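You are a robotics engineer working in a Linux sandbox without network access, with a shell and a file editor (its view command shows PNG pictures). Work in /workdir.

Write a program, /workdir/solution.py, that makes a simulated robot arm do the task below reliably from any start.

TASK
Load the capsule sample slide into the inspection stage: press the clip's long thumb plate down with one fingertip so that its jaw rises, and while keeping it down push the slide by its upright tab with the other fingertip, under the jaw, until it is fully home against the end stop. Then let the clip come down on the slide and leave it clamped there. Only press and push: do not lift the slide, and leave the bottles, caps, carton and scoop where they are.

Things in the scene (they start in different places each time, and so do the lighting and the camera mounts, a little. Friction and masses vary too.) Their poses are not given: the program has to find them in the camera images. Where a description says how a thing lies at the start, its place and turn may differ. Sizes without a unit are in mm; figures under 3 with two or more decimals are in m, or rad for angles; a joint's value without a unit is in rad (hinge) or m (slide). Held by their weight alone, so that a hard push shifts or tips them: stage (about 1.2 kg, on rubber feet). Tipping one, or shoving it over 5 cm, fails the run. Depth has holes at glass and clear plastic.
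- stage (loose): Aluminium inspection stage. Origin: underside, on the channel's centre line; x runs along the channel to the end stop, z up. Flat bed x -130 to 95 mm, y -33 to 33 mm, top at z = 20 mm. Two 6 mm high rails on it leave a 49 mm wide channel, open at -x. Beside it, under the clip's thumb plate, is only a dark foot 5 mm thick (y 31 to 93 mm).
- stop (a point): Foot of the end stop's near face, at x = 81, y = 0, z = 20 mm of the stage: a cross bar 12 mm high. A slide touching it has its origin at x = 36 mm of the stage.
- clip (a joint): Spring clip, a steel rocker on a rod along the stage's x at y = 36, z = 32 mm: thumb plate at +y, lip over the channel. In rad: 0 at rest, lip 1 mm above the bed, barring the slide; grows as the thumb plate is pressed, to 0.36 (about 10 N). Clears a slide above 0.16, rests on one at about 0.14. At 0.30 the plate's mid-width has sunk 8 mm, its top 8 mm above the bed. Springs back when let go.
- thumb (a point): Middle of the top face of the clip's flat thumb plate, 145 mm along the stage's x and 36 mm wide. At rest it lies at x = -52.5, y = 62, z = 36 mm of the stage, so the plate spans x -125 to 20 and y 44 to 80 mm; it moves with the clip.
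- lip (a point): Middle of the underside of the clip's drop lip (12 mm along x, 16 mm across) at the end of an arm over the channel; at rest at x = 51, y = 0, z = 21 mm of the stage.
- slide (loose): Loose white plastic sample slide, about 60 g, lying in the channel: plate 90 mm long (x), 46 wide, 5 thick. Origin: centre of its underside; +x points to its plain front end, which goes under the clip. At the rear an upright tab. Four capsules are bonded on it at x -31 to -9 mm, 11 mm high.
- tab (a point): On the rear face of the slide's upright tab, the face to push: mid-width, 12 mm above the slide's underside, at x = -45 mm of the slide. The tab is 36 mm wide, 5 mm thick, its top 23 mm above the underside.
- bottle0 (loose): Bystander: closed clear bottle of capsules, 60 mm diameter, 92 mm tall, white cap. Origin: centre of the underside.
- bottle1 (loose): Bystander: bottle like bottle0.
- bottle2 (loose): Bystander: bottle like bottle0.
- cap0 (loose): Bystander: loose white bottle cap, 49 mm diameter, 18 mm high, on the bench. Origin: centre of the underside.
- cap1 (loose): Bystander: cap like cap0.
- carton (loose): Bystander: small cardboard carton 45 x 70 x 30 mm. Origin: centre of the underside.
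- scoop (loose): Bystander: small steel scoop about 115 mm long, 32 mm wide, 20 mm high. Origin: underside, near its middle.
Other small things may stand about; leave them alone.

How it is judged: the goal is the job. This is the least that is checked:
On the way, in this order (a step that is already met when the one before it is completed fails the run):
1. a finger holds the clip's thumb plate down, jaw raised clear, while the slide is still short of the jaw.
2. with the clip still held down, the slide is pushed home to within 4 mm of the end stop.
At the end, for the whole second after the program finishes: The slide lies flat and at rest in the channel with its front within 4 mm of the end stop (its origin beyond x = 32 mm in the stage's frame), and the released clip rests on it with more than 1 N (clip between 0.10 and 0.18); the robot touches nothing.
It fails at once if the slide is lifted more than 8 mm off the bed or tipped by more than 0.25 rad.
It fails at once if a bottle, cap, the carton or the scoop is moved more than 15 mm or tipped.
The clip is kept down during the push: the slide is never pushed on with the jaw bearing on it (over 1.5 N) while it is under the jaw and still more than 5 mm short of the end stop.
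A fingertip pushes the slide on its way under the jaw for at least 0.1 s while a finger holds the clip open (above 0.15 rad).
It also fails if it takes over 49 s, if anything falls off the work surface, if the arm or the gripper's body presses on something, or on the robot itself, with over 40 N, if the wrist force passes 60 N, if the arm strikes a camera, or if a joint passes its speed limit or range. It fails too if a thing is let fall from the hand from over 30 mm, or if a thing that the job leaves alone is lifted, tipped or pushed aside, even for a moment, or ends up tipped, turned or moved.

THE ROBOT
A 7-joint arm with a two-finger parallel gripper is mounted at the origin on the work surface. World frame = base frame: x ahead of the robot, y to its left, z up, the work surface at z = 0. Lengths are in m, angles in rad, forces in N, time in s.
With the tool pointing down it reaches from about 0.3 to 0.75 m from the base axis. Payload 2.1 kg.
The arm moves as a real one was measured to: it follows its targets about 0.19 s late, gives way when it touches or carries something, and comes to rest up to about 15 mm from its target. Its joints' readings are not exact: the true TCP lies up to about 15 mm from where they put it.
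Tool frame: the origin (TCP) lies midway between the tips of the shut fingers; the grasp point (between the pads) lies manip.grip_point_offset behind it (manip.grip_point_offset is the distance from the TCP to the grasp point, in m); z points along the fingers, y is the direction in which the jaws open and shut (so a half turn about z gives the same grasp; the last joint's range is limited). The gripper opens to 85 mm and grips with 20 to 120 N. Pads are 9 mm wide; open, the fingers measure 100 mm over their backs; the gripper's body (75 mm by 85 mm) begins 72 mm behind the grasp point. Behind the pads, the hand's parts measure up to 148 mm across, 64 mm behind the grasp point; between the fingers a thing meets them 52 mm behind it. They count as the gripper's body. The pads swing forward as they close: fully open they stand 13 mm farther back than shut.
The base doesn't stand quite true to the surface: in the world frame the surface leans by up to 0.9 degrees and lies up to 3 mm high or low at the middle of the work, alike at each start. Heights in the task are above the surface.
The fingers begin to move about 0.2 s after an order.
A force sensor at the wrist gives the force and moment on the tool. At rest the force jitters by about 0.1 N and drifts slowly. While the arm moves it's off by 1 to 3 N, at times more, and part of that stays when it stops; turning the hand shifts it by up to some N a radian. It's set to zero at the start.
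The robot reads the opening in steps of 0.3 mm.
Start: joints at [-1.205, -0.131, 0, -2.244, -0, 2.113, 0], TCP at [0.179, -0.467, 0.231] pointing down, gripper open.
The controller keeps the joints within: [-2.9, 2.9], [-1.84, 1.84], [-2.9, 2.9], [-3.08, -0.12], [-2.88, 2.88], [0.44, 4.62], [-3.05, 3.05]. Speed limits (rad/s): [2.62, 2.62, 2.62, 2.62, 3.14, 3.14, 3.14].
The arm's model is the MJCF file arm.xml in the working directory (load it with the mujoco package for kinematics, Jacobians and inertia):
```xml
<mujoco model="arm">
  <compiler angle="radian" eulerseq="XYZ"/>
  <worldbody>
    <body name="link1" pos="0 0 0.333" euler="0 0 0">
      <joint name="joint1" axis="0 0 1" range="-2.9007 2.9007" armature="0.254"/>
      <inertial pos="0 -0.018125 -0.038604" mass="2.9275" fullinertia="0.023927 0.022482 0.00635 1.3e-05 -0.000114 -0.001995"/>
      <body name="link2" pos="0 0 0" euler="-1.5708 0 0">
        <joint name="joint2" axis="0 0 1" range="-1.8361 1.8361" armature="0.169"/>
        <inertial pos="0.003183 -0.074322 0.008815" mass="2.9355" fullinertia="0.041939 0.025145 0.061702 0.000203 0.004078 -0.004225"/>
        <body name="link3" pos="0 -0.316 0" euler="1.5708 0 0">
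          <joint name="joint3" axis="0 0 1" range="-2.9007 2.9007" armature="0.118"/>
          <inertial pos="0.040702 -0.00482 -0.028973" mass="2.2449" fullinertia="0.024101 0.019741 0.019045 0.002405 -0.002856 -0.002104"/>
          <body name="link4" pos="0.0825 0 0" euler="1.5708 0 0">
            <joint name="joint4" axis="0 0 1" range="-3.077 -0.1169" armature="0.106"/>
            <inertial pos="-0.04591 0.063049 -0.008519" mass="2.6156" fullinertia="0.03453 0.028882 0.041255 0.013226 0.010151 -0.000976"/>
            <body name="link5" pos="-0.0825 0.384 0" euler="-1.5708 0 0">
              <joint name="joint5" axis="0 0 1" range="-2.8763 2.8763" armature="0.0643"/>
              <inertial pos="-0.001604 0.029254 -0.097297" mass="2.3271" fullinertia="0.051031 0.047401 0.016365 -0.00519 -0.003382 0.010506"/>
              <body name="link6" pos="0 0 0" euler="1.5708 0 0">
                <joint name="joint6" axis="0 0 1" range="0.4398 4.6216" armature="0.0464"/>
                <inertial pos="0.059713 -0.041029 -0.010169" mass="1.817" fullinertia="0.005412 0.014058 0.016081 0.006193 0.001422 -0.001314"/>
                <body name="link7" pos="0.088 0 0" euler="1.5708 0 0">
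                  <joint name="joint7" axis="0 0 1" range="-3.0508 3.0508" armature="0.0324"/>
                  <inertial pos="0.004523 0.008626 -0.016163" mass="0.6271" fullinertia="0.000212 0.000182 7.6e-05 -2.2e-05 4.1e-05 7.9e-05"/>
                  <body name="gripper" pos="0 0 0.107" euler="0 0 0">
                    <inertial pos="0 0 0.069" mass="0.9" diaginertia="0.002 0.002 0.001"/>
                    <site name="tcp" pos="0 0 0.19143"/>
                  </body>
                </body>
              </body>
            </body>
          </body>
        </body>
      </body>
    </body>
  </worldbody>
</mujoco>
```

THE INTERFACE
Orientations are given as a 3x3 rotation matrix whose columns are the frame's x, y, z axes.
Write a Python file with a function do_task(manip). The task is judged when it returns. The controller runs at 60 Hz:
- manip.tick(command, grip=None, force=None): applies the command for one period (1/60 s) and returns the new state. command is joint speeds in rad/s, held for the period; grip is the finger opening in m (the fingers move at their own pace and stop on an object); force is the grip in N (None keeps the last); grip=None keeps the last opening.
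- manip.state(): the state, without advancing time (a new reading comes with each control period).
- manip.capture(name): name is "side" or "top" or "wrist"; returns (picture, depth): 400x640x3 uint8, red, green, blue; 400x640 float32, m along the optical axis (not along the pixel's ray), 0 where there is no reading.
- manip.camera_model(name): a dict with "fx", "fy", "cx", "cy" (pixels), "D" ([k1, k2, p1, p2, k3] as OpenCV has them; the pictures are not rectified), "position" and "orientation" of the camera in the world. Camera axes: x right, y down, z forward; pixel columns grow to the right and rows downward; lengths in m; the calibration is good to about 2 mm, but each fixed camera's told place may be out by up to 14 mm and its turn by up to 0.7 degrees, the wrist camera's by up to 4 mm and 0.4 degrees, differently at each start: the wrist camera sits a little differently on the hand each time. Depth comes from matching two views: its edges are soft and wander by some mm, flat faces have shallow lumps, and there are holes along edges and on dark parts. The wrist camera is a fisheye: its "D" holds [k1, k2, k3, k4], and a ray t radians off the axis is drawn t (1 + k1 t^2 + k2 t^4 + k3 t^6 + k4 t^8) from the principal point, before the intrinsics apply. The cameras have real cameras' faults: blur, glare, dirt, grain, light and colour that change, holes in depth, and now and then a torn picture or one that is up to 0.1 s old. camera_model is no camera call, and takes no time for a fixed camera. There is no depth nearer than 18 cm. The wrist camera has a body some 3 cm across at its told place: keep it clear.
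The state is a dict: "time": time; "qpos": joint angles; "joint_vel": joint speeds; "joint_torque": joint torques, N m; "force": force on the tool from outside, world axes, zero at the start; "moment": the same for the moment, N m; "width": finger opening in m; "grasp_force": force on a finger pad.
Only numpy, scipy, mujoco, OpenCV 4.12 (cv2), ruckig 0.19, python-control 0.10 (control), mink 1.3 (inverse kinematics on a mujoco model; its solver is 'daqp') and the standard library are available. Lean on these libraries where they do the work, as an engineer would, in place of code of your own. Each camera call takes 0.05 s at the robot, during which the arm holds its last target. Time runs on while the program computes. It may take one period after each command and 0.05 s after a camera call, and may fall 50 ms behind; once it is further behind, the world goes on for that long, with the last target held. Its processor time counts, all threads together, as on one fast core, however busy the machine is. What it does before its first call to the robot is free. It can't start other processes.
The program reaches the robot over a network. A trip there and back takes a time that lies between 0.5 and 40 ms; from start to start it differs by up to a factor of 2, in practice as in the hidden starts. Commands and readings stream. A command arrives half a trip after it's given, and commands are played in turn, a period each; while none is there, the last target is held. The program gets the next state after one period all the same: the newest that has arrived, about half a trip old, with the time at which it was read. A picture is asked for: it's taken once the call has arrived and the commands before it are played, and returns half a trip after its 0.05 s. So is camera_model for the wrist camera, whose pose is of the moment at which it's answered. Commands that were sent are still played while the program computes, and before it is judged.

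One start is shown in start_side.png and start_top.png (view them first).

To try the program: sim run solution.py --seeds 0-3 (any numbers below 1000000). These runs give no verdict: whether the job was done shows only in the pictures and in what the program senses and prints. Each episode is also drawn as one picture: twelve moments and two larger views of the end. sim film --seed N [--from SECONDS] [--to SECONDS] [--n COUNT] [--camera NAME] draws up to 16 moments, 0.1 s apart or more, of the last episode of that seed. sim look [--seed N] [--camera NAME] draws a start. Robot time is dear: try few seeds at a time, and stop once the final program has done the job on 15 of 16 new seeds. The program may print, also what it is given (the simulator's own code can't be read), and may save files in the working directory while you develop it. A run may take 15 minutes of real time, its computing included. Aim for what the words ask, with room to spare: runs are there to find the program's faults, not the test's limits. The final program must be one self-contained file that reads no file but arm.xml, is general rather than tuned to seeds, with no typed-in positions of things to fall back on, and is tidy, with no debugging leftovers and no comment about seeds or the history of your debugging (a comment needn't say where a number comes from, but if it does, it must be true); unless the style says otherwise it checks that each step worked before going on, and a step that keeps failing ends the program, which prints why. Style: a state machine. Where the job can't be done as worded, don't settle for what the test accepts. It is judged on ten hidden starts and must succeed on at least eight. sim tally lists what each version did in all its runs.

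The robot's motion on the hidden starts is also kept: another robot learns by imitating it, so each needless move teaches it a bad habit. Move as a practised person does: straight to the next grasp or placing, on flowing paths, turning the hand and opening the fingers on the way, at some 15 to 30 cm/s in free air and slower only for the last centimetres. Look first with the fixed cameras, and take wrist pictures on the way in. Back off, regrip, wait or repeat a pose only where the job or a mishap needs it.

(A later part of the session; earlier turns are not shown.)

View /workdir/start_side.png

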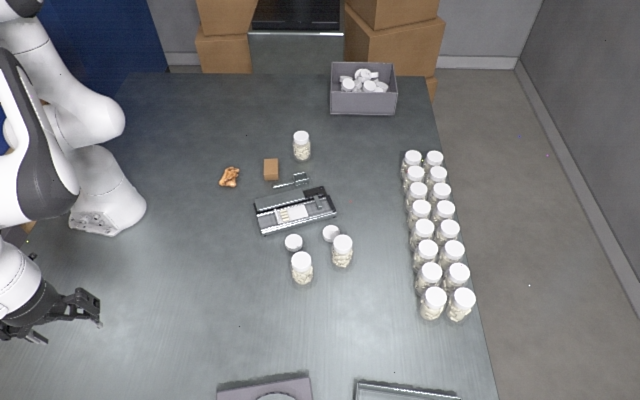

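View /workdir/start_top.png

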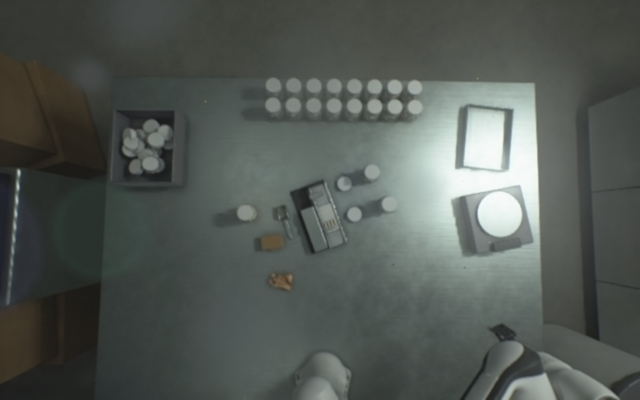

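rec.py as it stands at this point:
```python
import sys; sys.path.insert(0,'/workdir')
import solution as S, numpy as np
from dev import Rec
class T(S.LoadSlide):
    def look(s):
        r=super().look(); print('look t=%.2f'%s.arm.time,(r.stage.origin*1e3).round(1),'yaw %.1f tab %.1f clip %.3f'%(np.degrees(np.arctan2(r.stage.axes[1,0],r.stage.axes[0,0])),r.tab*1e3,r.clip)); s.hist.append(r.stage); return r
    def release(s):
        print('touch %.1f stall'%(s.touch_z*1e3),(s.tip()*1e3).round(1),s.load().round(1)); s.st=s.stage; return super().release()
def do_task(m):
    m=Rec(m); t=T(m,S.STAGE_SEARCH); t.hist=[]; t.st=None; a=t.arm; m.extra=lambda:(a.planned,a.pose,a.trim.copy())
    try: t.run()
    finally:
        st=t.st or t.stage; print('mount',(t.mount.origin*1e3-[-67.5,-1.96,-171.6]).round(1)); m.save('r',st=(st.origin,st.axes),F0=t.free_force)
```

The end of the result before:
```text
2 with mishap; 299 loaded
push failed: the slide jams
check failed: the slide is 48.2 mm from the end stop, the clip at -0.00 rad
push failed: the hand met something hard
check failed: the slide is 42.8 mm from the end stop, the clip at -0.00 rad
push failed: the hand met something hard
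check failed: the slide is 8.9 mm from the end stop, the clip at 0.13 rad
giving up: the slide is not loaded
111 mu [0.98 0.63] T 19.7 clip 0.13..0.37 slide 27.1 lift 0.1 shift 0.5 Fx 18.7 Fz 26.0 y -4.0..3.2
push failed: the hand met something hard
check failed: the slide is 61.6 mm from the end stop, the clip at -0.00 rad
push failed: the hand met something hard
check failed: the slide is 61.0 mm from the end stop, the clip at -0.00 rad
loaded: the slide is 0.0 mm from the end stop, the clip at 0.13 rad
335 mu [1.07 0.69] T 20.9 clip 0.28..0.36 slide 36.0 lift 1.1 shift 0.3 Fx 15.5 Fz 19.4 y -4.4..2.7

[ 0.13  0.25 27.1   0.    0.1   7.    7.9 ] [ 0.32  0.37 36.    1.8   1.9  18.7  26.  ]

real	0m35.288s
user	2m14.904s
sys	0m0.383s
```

```bash
cd /workdir; rm data/r_*; sim run rec.py --seeds 10-15 | grep -v drawn; cat > st.py <<'E'
import glob,pickle,numpy as np,solution as S
for f in sorted(glob.glob('data/r_*')):
  d=pickle.load(open(f,'rb')); o,A=d['st']; L=d['log']
  b=(np.array([l[2][1][:3] for l in L])-o)@A*1e3; F=(np.array([l[1]['force'] for l in L])-d['F0'])@A
  k=(b[:,2]<32)&(b[:,0]>-55)&(b[:,0]<-20)&(F[:,0]<0)
  m=next(p[1] for p in d['pics'] if p[0]=='top_m'); de=next(p[1][1] for p in d['pics'] if p[0]=='top')
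  for th in np.arange(.004,.012,.0002):
    S.STAGE_SEARCH.MAX_MISFIT=th
    try: g=S.STAGE_SEARCH.find(S.Camera(m),de); break
    except S.Failure: pass
  print(f,'mu %.2f Fz %.1f..%.1f z %.1f..%.1f y %.1f..%.1f misfit %.1f'%(-F[k,0].mean()/F[k,2].mean(),F[k,2].min(),F[k,2].max(),b[k,2].min(),b[k,2].max(),b[k,1].min(),b[k,1].max(),th*1e3),((g.origin-o)*1e3).round())
E
python st.py
```

```text
seed 10: ran (9.32 s, 0.07 s of it while the program computed)
  peaks (forces smoothed over 0.04 s; joint_speed as a share of its limit): {'wrist_N': 11.0, 'joint_speed': 0.24}
  printed:
    look t=2.87 [616.7 -99.4   6.2] yaw -15.4 tab -69.3 clip -0.008
    look t=3.42 [614.8 -98.8   6.3] yaw -15.8 tab -68.7 clip -0.007
    touch 38.8 stall [-17.1  33.7  30.8] [-7.5  1.6  7.5]
    look t=8.02 [615.5 -99.4   6.7] yaw -15.7 tab -9.2 clip 0.123
    loaded: the slide is 0.2 mm from the end stop, the clip at 0.12 rad
    mount [-1.8 -3.   0.4]
    saved data/r_76514.pkl
seed 11: ran (10.17 s, 0.07 s of it while the program computed)
  peaks (forces smoothed over 0.04 s; joint_speed as a share of its limit): {'wrist_N': 10.76, 'joint_speed': 0.29}
  printed:
    look t=3.35 [551.8  84.5   7.5] yaw -21.4 tab -80.7 clip -0.007
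    look t=3.88 [551.7  84.    7.3] yaw -21.5 tab -82.0 clip -0.006
    touch 37.0 stall [-16.5  33.8  29. ] [-7.   0.5  8.3]
    look t=8.88 [551.9  83.7   8. ] yaw -21.5 tab -8.3 clip 0.123
    loaded: the slide is -0.7 mm from the end stop, the clip at 0.12 rad
    mount [-3.2  1.2  0.8]
    saved data/r_83415.pkl
seed 12: ran (10.15 s, 0.07 s of it while the program computed)
  peaks (forces smoothed over 0.04 s; joint_speed as a share of its limit): {'wrist_N': 10.89, 'joint_speed': 0.28}
  printed:
    look t=3.23 [547.6  46.5  12. ] yaw -14.5 tab -73.4 clip -0.003
    look t=3.83 [548.5  46.8  11.1] yaw -14.0 tab -74.5 clip -0.007
    touch 33.3 stall [-15.6  33.8  25.2] [-6.9  1.4  8.7]
    look t=8.85 [547.5  45.5  11.6] yaw -14.5 tab -8.8 clip 0.121
    loaded: the slide is -0.2 mm from the end stop, the clip at 0.12 rad
    mount [-0.6 -0.5  0.1]
    saved data/r_22454.pkl
seed 13: ran (10.26 s, 0.07 s of it while the program computed)
  peaks (forces smoothed over 0.04 s; joint_speed as a share of its limit): {'wrist_N': 10.01, 'joint_speed': 0.25}
  printed:
    look t=3.10 [611.8 -22.9  10.2] yaw -10.7 tab -83.0 clip -0.002
    look t=3.84 [611.7 -22.2  10. ] yaw -10.4 tab -83.8 clip -0.006
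    touch 34.6 stall [-15.9  33.9  26.7] [-6.7  1.2  7.9]
    look t=8.96 [612.4 -23.2  10.2] yaw -10.2 tab -10.3 clip 0.124
    loaded: the slide is 1.3 mm from the end stop, the clip at 0.12 rad
    mount [-1.2  1.6  0.3]
    saved data/r_72631.pkl
seed 14: ran (9.23 s, 0.06 s of it while the program computed)
  peaks (forces smoothed over 0.04 s; joint_speed as a share of its limit): {'wrist_N': 12.81, 'joint_speed': 0.22}
  printed:
    look t=2.63 [ 540.3 -125.2    7.9] yaw 17.3 tab -64.7 clip -0.007
    look t=3.23 [ 540.  -125.3    7.7] yaw 17.3 tab -65.2 clip -0.005
    touch 36.5 stall [-16.5  33.6  28.5] [-8.8  1.6  9.8]
    look t=7.93 [ 540.5 -125.     8.4] yaw 17.3 tab -9.7 clip 0.124
    loaded: the slide is 0.7 mm from the end stop, the clip at 0.12 rad
    mount [-2.   0.9  0.5]
    saved data/r_65512.pkl
seed 15: ran (9.95 s, 0.06 s of it while the program computed)
  peaks (forces smoothed over 0.04 s; joint_speed as a share of its limit): {'wrist_N': 10.4, 'joint_speed': 0.26}
  printed:
    look t=3.30 [597.1  38.5  11.9] yaw -20.4 tab -66.5 clip -0.003
    look t=3.82 [596.   38.8  11.9] yaw -20.5 tab -67.0 clip -0.004
    touch 34.0 stall [-15.8  33.7  25.9] [-6.6  1.9  8. ]
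    look t=8.65 [596.6  37.5  12.1] yaw -20.5 tab -10.0 clip 0.126
    loaded: the slide is 1.0 mm from the end stop, the clip at 0.13 rad
    mount [-0.8 -3.8  0.2]
    saved data/r_29028.pkl
6 run
data/r_22454.pkl mu 0.68 Fz 6.2..8.0 z 24.9..25.1 y 32.7..33.8 misfit 6.4 [ -2.  10. -12.]
data/r_29028.pkl mu 0.70 Fz 6.1..7.5 z 25.5..25.7 y 33.7..33.9 misfit 5.6 [ -6.   5. -12.]
data/r_65512.pkl mu 0.82 Fz 6.9..9.1 z 28.4..28.7 y 33.6..34.3 misfit 6.0 [-9. 17. -8.]
data/r_72631.pkl mu 0.87 Fz 5.6..7.1 z 26.3..26.6 y 33.7..33.8 misfit 5.8 [  7.   7. -10.]
data/r_76514.pkl mu 0.95 Fz 5.8..7.2 z 30.5..30.6 y 32.7..33.7 misfit 5.6 [-10.   3.  -6.]
data/r_83415.pkl mu 0.76 Fz 6.1..7.8 z 28.8..29.0 y 33.3..33.6 misfit 5.8 [-22.  -0.  -7.]
```

```bash
cd /workdir; cat > inj.py <<'E'
import sys; sys.path.insert(0,'/workdir')
import solution as S
class T(S.LoadSlide):
    done=False
    def clip_is_held(s,a,f):
        if not s.done and s.tip()[0]>-.032: s.done=True; return False
        return super().clip_is_held(a,f)
def do_task(m): T(m,S.STAGE_SEARCH).run()
E
sim run inj.py --seeds 16; sed -n 1,215p solution.py; awk 'length>120' solution.py; python -m pyflakes solution.py
```

```text
seed 16: ran (14.85 s)
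  peaks (forces smoothed over 0.04 s; joint_speed as a share of its limit): {'wrist_N': 11.82, 'joint_speed': 0.24}
  printed:
    push failed: the clip is not held down
    check failed: the slide is 8.4 mm from the end stop, the clip at 0.13 rad
    loaded: the slide is 0.7 mm from the end stop, the clip at 0.12 rad
seed 16 drawn, picture: /workdir/pics/film_16_16.png
1 run
"""Load the sample slide into the inspection stage.

The half-open hand comes down with one fingertip on the clip's thumb plate and the other in the
channel behind the slide's tab. One stroke along the stage then pushes the slide home while the
first fingertip glides along the plate and keeps the jaw up.
"""
from collections import deque
from dataclasses import dataclass

import cv2
import mink
import mujoco
import numpy as np
from ruckig import InputParameter, OutputParameter, Result, Ruckig
from scipy.spatial.transform import Rotation

cv2.setNumThreads(1)
DT = 1 / 60
CAPTURE_TIME = 0.05
NEAREST_DEPTH = 0.19                        # anything nearer is the hand, or a hole
EDGE_LOSS = 0.001                           # soft depth edges make a raised face look this much shorter

# The stage, in its own frame (m).
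PLATE_REAR, PLATE_FRONT = -0.125, 0.020
PLATE_INNER, PLATE_OUTER = 0.032, 0.080     # with the web that joins the plate to the rod
PLATE_TOP = 0.036
ROD_Y = 0.036
TAB_TOP, TAB_THICKNESS = 0.043, 0.005
TAB_HOME = -0.009                           # the tab's rear face when the slide is home

# The hand.
OPENING = 0.060
TIP_SETBACK = 0.0052                        # fingertips behind the TCP at this opening
OPEN_TIP_SETBACK = 0.013
PAD_HALF_WIDTH = 0.0045
HAND_DOWN = np.diag([1.0, -1.0, -1.0])


class Failure(Exception):
    """A step did not work; the text says why."""


@dataclass
class Frame:
    origin: np.ndarray
    axes: np.ndarray

    def to_world(self, points):
        return np.asarray(points) @ self.axes.T + self.origin

    def to_local(self, points):
        return (np.asarray(points) - self.origin) @ self.axes


def turn(yaw):
    return Rotation.from_euler("z", yaw).as_matrix()


# ---------------------------------------------------------------------------------- perception

class Camera:
    """Turns one camera's depth pictures into points."""

    def __init__(self, model):
        self.pose = Frame(np.array(model["position"]), np.array(model["orientation"]))
        self.matrix = np.array([[model["fx"], 0, model["cx"]], [0, model["fy"], model["cy"]], [0, 0, 1]])
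        self.distortion = np.array(model["D"], float)
        self.lens = cv2.fisheye if len(self.distortion) == 4 else cv2
        u, v = np.meshgrid(np.arange(0.0, 640, 2), np.arange(0.0, 400, 2))
        self.rays = self.unproject(np.dstack([u, v])).reshape(*u.shape, 3)

    def unproject(self, pixels):
        xy = self.lens.undistortPoints(np.reshape(pixels, (-1, 1, 2)), self.matrix, self.distortion)
        return cv2.convertPointsToHomogeneous(xy)[:, 0]

    def points(self, depth, pose):
        """World points of every second pixel, and which of them have a reading."""
        depth = depth[::2, ::2]
        return pose.to_world(self.rays * depth[..., None]), depth > NEAREST_DEPTH


def fit_plane(points, bands):
    """Coefficients of z = a x + b y + c through the bulk of the points, trimmed to ever finer bands."""
    design = np.c_[points[:, :2], np.ones(len(points))]
    plane = np.array([0, 0, np.percentile(points[:, 2], 35)])
    for band in bands:
        near = np.abs(design @ plane - points[:, 2]) < band
        if near.sum() < 30:
            raise Failure("no flat surface in the depth picture")
        plane = np.linalg.lstsq(design[near], points[near, 2], rcond=None)[0]
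    return plane


def height_above(plane, points):
    return points[..., 2] - points[..., :2] @ plane[:2] - plane[2]


def opened(mask, size):
    return cv2.morphologyEx(mask.astype(np.uint8), cv2.MORPH_OPEN, np.ones((size, size), np.uint8))


def without_specks(mask):
    return cv2.medianBlur(mask.astype(np.uint8), 3)


class StageSearch:
    """Finds the stage in a fixed camera's depth by matching its relief at every turn."""

    CELL = 0.004
    CORNER = np.array([0.15, -0.5])         # the map covers the arm's reach
    SHAPE = (188, 250)
    HALF = 40
    MIDDLE = np.array([-0.0175, 0.030, 0])  # middle of the stage's outline
    RELIEF = ((-0.130, 0.095, 0.031, 0.093, 0.005),             # x range, y range, height: foot,
              (-0.130, 0.095, -0.033, PLATE_INNER, 0.023),      # bed with rails and slide, plate
              (PLATE_REAR, PLATE_FRONT, PLATE_INNER, PLATE_OUTER, PLATE_TOP))
    MAX_MISFIT = 0.008

    def __init__(self):
        steps = np.arange(-self.HALF, self.HALF + 1) * self.CELL
        grid = np.dstack(np.meshgrid(steps, steps, [0.0], indexing="ij"))
        self.templates = []
        for yaw in np.radians(np.arange(-180, 180, 4)):
            local = grid @ turn(yaw)
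            window = (np.abs(local[..., 0]) < 0.128) & (np.abs(local[..., 1]) < 0.075)
            x, y, _ = np.moveaxis(local + self.MIDDLE, -1, 0)
            relief = np.zeros(window.shape, np.float32)
            for x0, x1, y0, y1, z in self.RELIEF:
                relief[(x > x0) & (x < x1) & (y > y0) & (y < y1)] = z
            self.templates.append((yaw, relief, window.astype(np.float32)))

    def find(self, camera, depth):
        points, valid = camera.points(depth, camera.pose)
        points = points[valid]
        cells = np.floor((points[:, :2] - self.CORNER) / self.CELL).astype(int)
        inside = np.all((cells >= 0) & (cells < self.SHAPE), axis=1)
        points, cells = points[inside], tuple(cells[inside].T)
        bench = fit_plane(points[::3], (0.03, 0.012, 0.008))
        total, count = np.zeros((2, *self.SHAPE), np.float32)
        np.add.at(total, cells, np.clip(height_above(bench, points), -0.01, 0.06))
        np.add.at(count, cells, 1)
        heights = cv2.GaussianBlur(total, (0, 0), 1) / (cv2.GaussianBlur(count, (0, 0), 1) + 1e-3)

        matches = []
        for yaw, relief, window in self.templates:
            error = (cv2.matchTemplate(heights ** 2, window, cv2.TM_CCORR)
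                     - 2 * cv2.matchTemplate(heights, relief, cv2.TM_CCORR) + np.sum(relief ** 2))
            least, _, (column, row), _ = cv2.minMaxLoc(error)
            matches.append((least / window.sum(), yaw, row, column))
        misfit, yaw, row, column = min(matches)
        if misfit > self.MAX_MISFIT ** 2:
            raise Failure("nothing on the bench has the stage's shape")
        middle = self.CORNER + (np.array([row, column]) + self.HALF + 0.5) * self.CELL
        return Frame(np.r_[middle, 0] - turn(yaw) @ self.MIDDLE, turn(yaw))


def correct_mount(camera, mount, depth, width):
    """Shift the wrist camera's told mount so that the open fingertips are where it sees them.

    The fingers are too near for depth, so they show as two holes in it.
    """
    corner = mount.to_local([-PAD_HALF_WIDTH, 0, -OPEN_TIP_SETBACK])
    _, labels = cv2.connectedComponents(opened(depth < NEAREST_DEPTH, 5))
    hand = (labels > 0) & np.isin(labels, labels[-1])
    middle = hand.shape[1] // 2
    tips = []
    for side, outward in ((hand[:, middle - 1::-1], -1), (hand[:, middle:], 1)):
        side = side[:, :140]
        top = np.argmax(side.any(axis=1))
        inner = np.median(np.argmax(side[top + 3:top + 15], axis=1))
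        tips.append([middle - 0.5 + outward * inner, top + 1])
    left, right = camera.unproject(np.array(tips)) * corner[2]
    shift = corner - (left + right) / 2
    if abs(np.linalg.norm(right - left) - width) > 0.006 or np.linalg.norm(shift) > 0.008:
        raise Failure("the fingertips are not clear in the wrist picture")
    return Frame(mount.to_world(shift), mount.axes)


@dataclass
class Sighting:
    stage: Frame
    tab: float      # x of the tab's rear face in the stage's frame
    clip: float     # the clip's angle


def measure_stage(points, valid, guess):
    """Refine the stage's pose from wrist depth: the bench gives its height and tilt, the outline of
    the thumb plate its place and turn. The plate's slope is the clip's angle."""
    local = guess.to_local(points)
    valid = valid & (np.linalg.norm(local[..., :2] - [-0.05, 0.03], axis=-1) < 0.2)
    if valid.sum() < 2000:
        raise Failure("the stage is out of the wrist camera's view")
    bench = fit_plane(local[valid][::8], (0.012, 0.005, 0.002, 0.002))
    normal = np.r_[-bench[:2], 1]
    tilt = Rotation.align_vectors(normal, [0, 0, 1])[0].as_matrix()
    level = Frame(guess.to_world([0, 0, bench[2]]), guess.axes @ tilt)
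    local = level.to_local(points)
    height = local[..., 2]

    raised = opened(without_specks(valid & (height > 0.029) & (height < 0.040)), 13)
    count, labels = cv2.connectedComponents(raised)
    expected = np.array([PLATE_REAR + PLATE_FRONT, PLATE_INNER + PLATE_OUTER]) / 2
    offsets = [np.linalg.norm(np.median(local[labels == i, :2], axis=0) - expected) for i in range(1, count)]
    if not offsets or min(offsets) > 0.06:
        raise Failure("the thumb plate is not in the wrist picture")
    core = labels == 1 + np.argmin(offsets)
    top = fit_plane(local[core], (0.005, 0.002, 0.001))
    on_top = valid & (np.abs(height_above(top, local)) < 0.003)
    plate = opened(without_specks(on_top), 13).astype(bool) & on_top
    plate &= cv2.dilate(core.astype(np.uint8), np.ones((7, 7), np.uint8)).astype(bool)
    angle = cv2.minAreaRect(local[plate, :2].astype(np.float32))[2]
    axes = turn(np.radians((angle + 45) % 90 - 45))
    (rear, inner), (front, outer) = np.percentile((local[plate] @ axes)[:, :2], [0.2, 99.8], axis=0)
    if abs(outer - inner - (PLATE_OUTER - PLATE_INNER)) > 0.005 or not 0.09 < front - rear < 0.155:
        raise Failure("the thumb plate's outline has the wrong size")
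```

```bash
cd /workdir; python - <<'E'
import glob,pickle,numpy as np,cv2
ims=[]
for f in sorted(glob.glob('data/r_*')):
  d=pickle.load(open(f,'rb')); ws=[p[1][1] for p in d['pics'] if p[0]=='wrist']
  r=[]
  for de in ws[:4]:
    c=cv2.applyColorMap(np.clip((de-np.percentile(de[de>0],1))/.12*255,0,255).astype('u1'),cv2.COLORMAP_JET); c[de==0]=0; r.append(cv2.resize(c,(448,280),interpolation=cv2.INTER_AREA))
  ims.append(np.hstack(r))
cv2.imwrite('m.png',np.vstack(ims))
E
```

View /workdir/m.png

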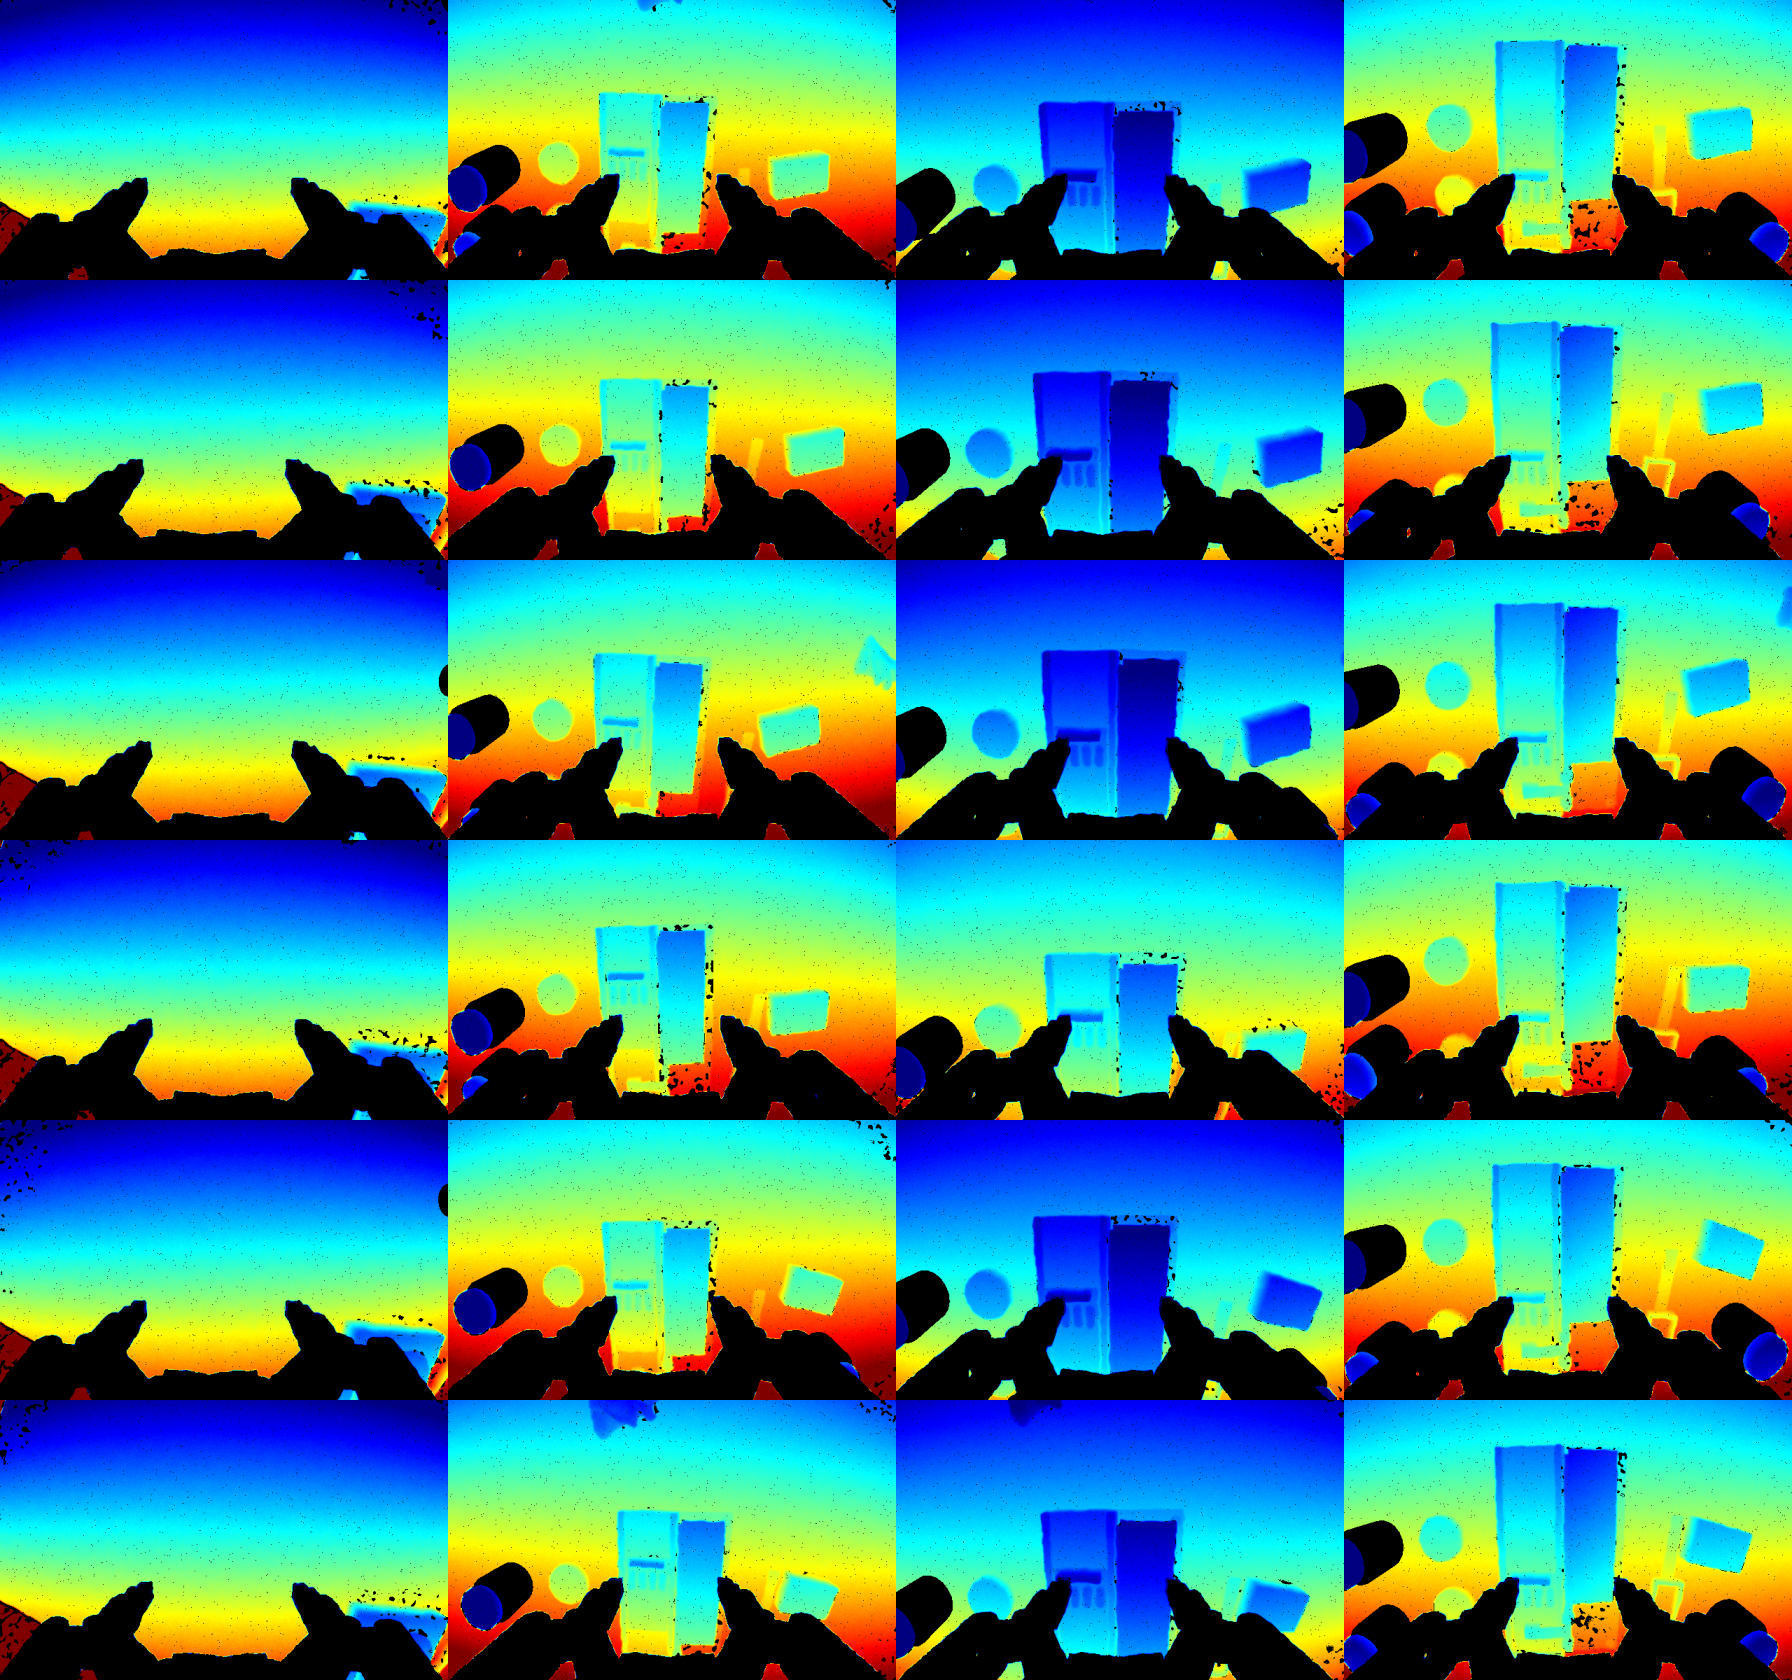

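```bash
cd /workdir; sim run solution.py --seeds 1000-1007 | grep -v 'printed'
```

```text
seed 1000: ran (9.37 s)
  peaks (forces smoothed over 0.04 s; joint_speed as a share of its limit): {'wrist_N': 10.74, 'joint_speed': 0.24}
    loaded: the slide is -0.8 mm from the end stop, the clip at 0.12 rad
seed 1001: ran (9.51 s, 0.08 s of it while the program computed)
  peaks (forces smoothed over 0.04 s; joint_speed as a share of its limit): {'wrist_N': 12.61, 'joint_speed': 0.27}
    loaded: the slide is 0.6 mm from the end stop, the clip at 0.12 rad
seed 1002: ran (9.69 s)
  peaks (forces smoothed over 0.04 s; joint_speed as a share of its limit): {'wrist_N': 10.23, 'joint_speed': 0.25}
    loaded: the slide is 1.4 mm from the end stop, the clip at 0.12 rad
seed 1003: ran (8.82 s)
  peaks (forces smoothed over 0.04 s; joint_speed as a share of its limit): {'wrist_N': 11.76, 'joint_speed': 0.25}
    loaded: the slide is -0.0 mm from the end stop, the clip at 0.12 rad
seed 1004: ran (9.27 s)
  peaks (forces smoothed over 0.04 s; joint_speed as a share of its limit): {'wrist_N': 11.32, 'joint_speed': 0.24}
    loaded: the slide is -0.2 mm from the end stop, the clip at 0.12 rad
seed 1005: ran (10.18 s)
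  peaks (forces smoothed over 0.04 s; joint_speed as a share of its limit): {'wrist_N': 11.49, 'joint_speed': 0.33}
    loaded: the slide is 1.1 mm from the end stop, the clip at 0.12 rad
seed 1006: ran (9.03 s)
  peaks (forces smoothed over 0.04 s; joint_speed as a share of its limit): {'wrist_N': 10.93, 'joint_speed': 0.25}
    loaded: the slide is 0.3 mm from the end stop, the clip at 0.12 rad
seed 1007: ran (9.53 s)
  peaks (forces smoothed over 0.04 s; joint_speed as a share of its limit): {'wrist_N': 11.22, 'joint_speed': 0.28}
    loaded: the slide is -1.0 mm from the end stop, the clip at 0.12 rad
seed 1000 drawn, picture: /workdir/pics/film_24_1000.png
seed 1001 drawn, picture: /workdir/pics/film_24_1001.png
seed 1002 drawn, picture: /workdir/pics/film_24_1002.png
seed 1003 drawn, picture: /workdir/pics/film_24_1003.png
seed 1004 drawn, picture: /workdir/pics/film_24_1004.png
seed 1005 drawn, picture: /workdir/pics/film_24_1005.png
seed 1006 drawn, picture: /workdir/pics/film_24_1006.png
seed 1007 drawn, picture: /workdir/pics/film_24_1007.png
8 run
```

```bash
cd /workdir; sim run solution.py --seeds 1008-1015 | grep -v 'printed'; python - <<'E'
import glob,cv2,numpy as np
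c=[]
for s in range(1000,1016):
    i=cv2.imread(glob.glob(f'pics/film_*_{s}.png')[0]); c.append(cv2.resize(i[740:1125,0:600],(480,308),interpolation=cv2.INTER_AREA))
cv2.imwrite('m.png',np.vstack([np.hstack(c[k:k+4]) for k in range(0,16,4)]))
c=[]
for s in range(1000,1016):
    i=cv2.imread(glob.glob(f'pics/film_*_{s}.png')[0]); a=i[60:225,60:260]; b=i[510:675,960:1160]; c.append(cv2.resize(np.hstack([a,b]),(480,198)))
cv2.imwrite('m2.png',np.vstack([np.hstack(c[k:k+4]) for k in range(0,16,4)]))
E
sim tally
```

View /workdir/m.png

View /workdir/m2.png

```text
seed 1008: ran (9.26 s)
  peaks (forces smoothed over 0.04 s; joint_speed as a share of its limit): {'wrist_N': 10.49, 'joint_speed': 0.25}
    loaded: the slide is -0.9 mm from the end stop, the clip at 0.12 rad
seed 1009: ran (9.39 s)
  peaks (forces smoothed over 0.04 s; joint_speed as a share of its limit): {'wrist_N': 10.93, 'joint_speed': 0.25}
    loaded: the slide is -0.6 mm from the end stop, the clip at 0.12 rad
seed 1010: ran (9.57 s)
  peaks (forces smoothed over 0.04 s; joint_speed as a share of its limit): {'wrist_N': 12.19, 'joint_speed': 0.32}
    loaded: the slide is 1.2 mm from the end stop, the clip at 0.13 rad
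seed 1011: ran (10.28 s)
  peaks (forces smoothed over 0.04 s; joint_speed as a share of its limit): {'wrist_N': 10.61, 'joint_speed': 0.25}
    loaded: the slide is -0.0 mm from the end stop, the clip at 0.12 rad
seed 1012: ran (9.75 s)
  peaks (forces smoothed over 0.04 s; joint_speed as a share of its limit): {'wrist_N': 12.3, 'joint_speed': 0.3}
    loaded: the slide is 0.1 mm from the end stop, the clip at 0.12 rad
seed 1013: ran (9.52 s)
  peaks (forces smoothed over 0.04 s; joint_speed as a share of its limit): {'wrist_N': 11.09, 'joint_speed': 0.25}
    loaded: the slide is 1.7 mm from the end stop, the clip at 0.12 rad
seed 1014: ran (9.87 s)
  peaks (forces smoothed over 0.04 s; joint_speed as a share of its limit): {'wrist_N': 11.54, 'joint_speed': 0.28}
    loaded: the slide is -0.4 mm from the end stop, the clip at 0.12 rad
seed 1015: ran (9.79 s)
  peaks (forces smoothed over 0.04 s; joint_speed as a share of its limit): {'wrist_N': 9.83, 'joint_speed': 0.25}
    loaded: the slide is 0.6 mm from the end stop, the clip at 0.12 rad
seed 1008 drawn, picture: /workdir/pics/film_32_1008.png
seed 1009 drawn, picture: /workdir/pics/film_32_1009.png
seed 1010 drawn, picture: /workdir/pics/film_32_1010.png
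seed 1011 drawn, picture: /workdir/pics/film_32_1011.png
seed 1012 drawn, picture: /workdir/pics/film_32_1012.png
seed 1013 drawn, picture: /workdir/pics/film_32_1013.png
seed 1014 drawn, picture: /workdir/pics/film_32_1014.png
seed 1015 drawn, picture: /workdir/pics/film_32_1015.png
8 run
version 1, grab.py: 1 runs, on seeds 0; peak wrist force 0 N, highest fall 0 mm, largest shift of a thing to be left alone 0 mm
version 2, ex1.py: 3 runs, on seeds 0-2; peak wrist force 1 N, highest fall 0 mm, largest shift of a thing to be left alone 0 mm
version 3, ex2.py: 2 runs, on seeds 0-1; peak wrist force 23 N, highest fall 1 mm, largest shift of a thing to be left alone 0 mm
version 4, rec.py: 9 runs, on seeds 0-2,10-15; peak wrist force 13 N, highest fall 0 mm, largest shift of a thing to be left alone 0 mm
version 5, inj.py: 1 runs, on seeds 16; peak wrist force 12 N, highest fall 0 mm, largest shift of a thing to be left alone 0 mm
version 6, solution.py as it stands: 16 runs, on seeds 1000-1015; peak wrist force 13 N, highest fall 0 mm, largest shift of a thing to be left alone 0 mm
```

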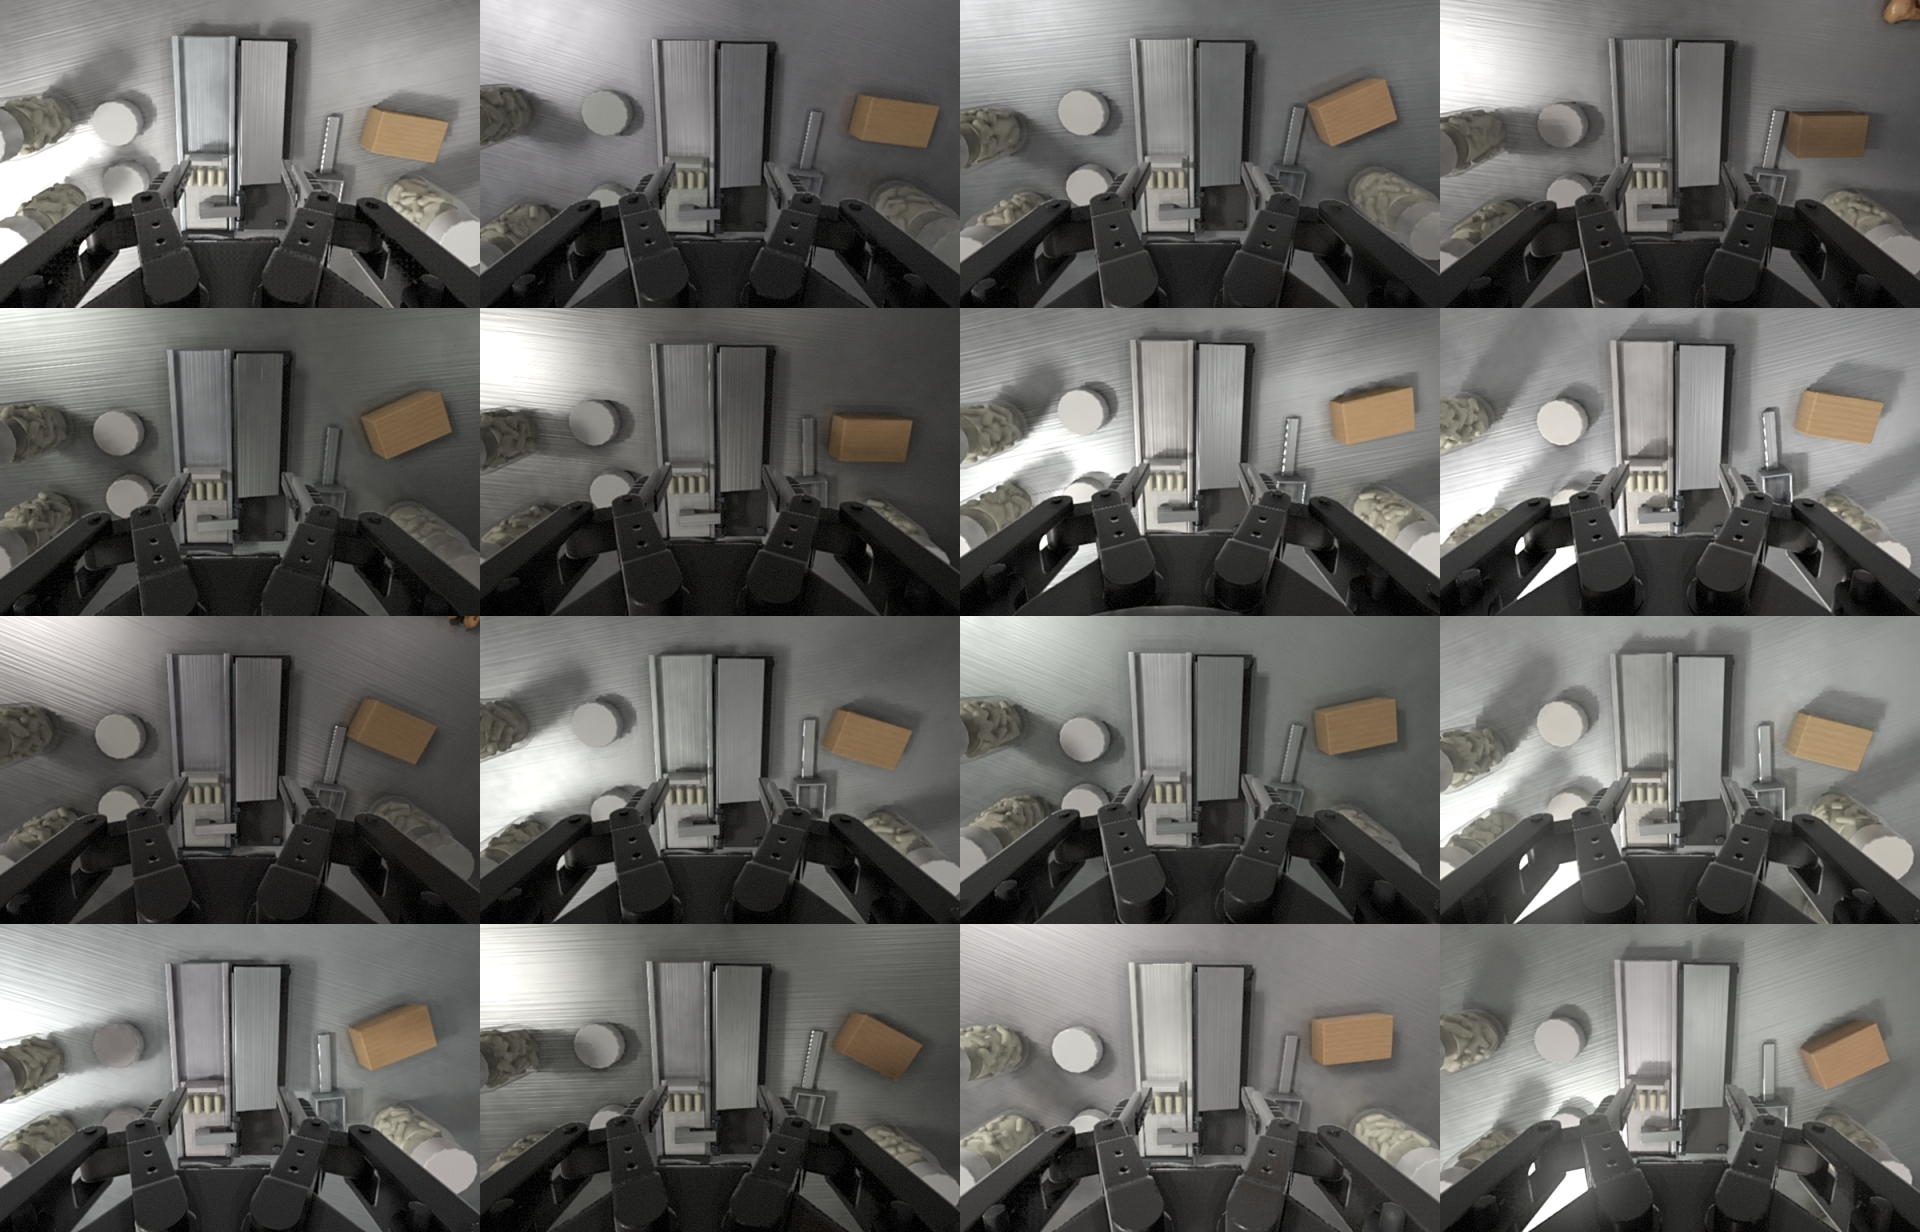

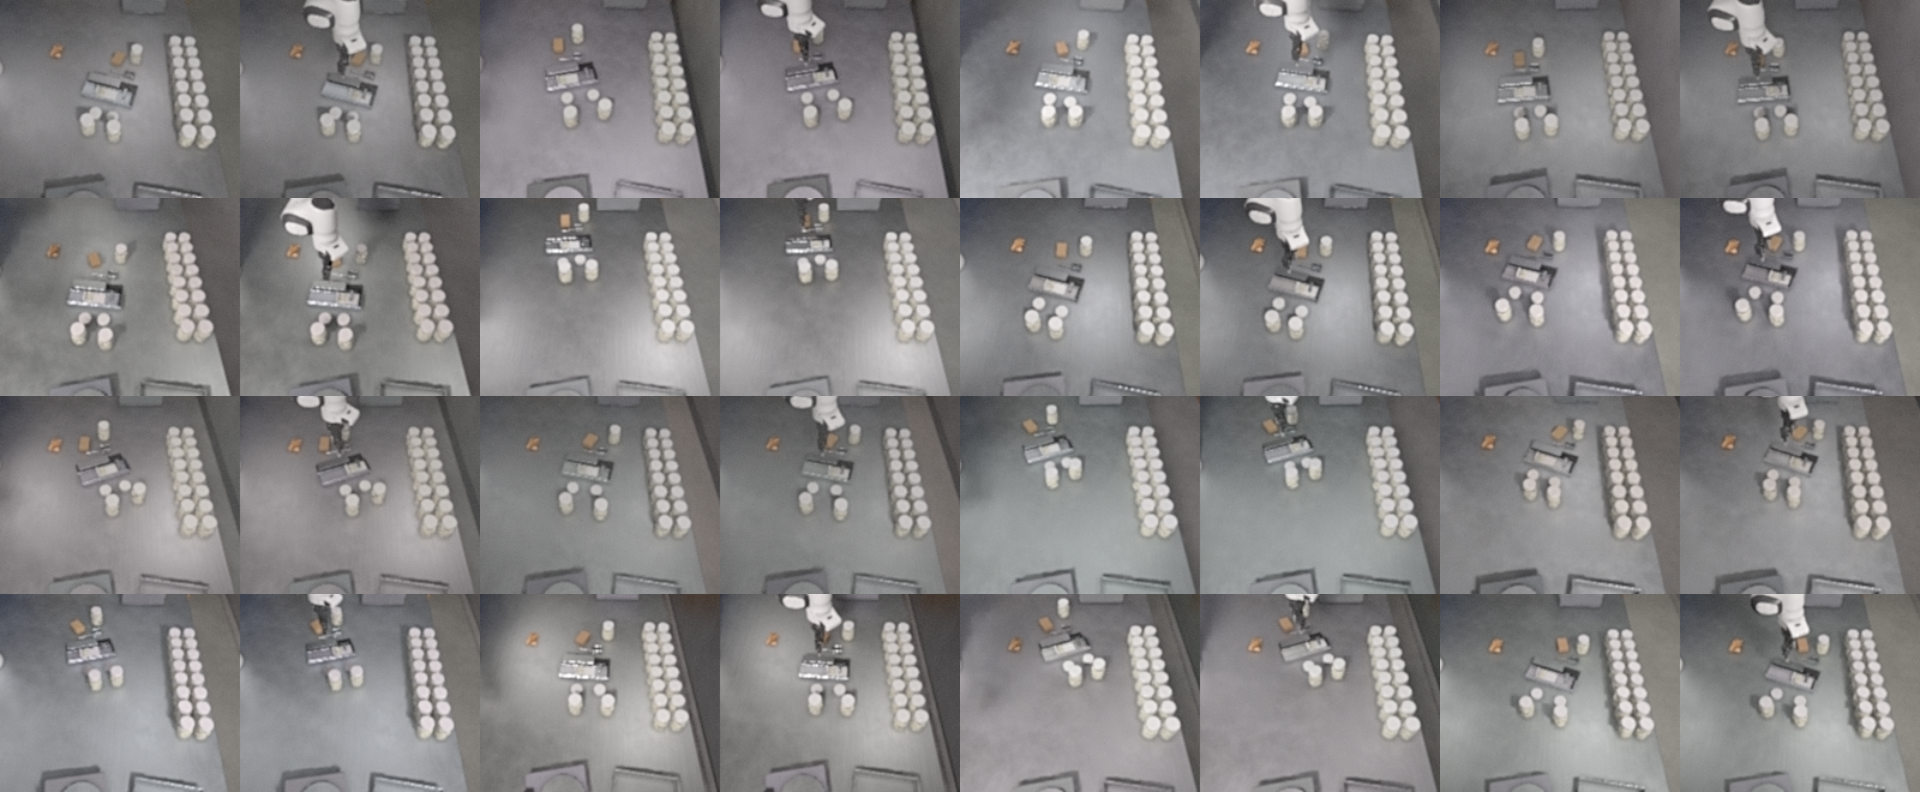

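```bash
cd /workdir; mkdir -p scratch; for f in *.py; do [ $f = solution.py ] || mv $f scratch/; done; mv data m.png m2.png p.png scratch/; rm -rf __pycache__; ls; python -B -c "import solution"; grep -n -i "seed\|debug\|open(" solution.py; sim tally | tail -1
```

```text
arm.xml
pics
scratch
solution.py
start_side.png
start_top.png
version 6, solution.py as it stands: 16 runs, on seeds 1000-1015; peak wrist force 13 N, highest fall 0 mm, largest shift of a thing to be left alone 0 mm
```

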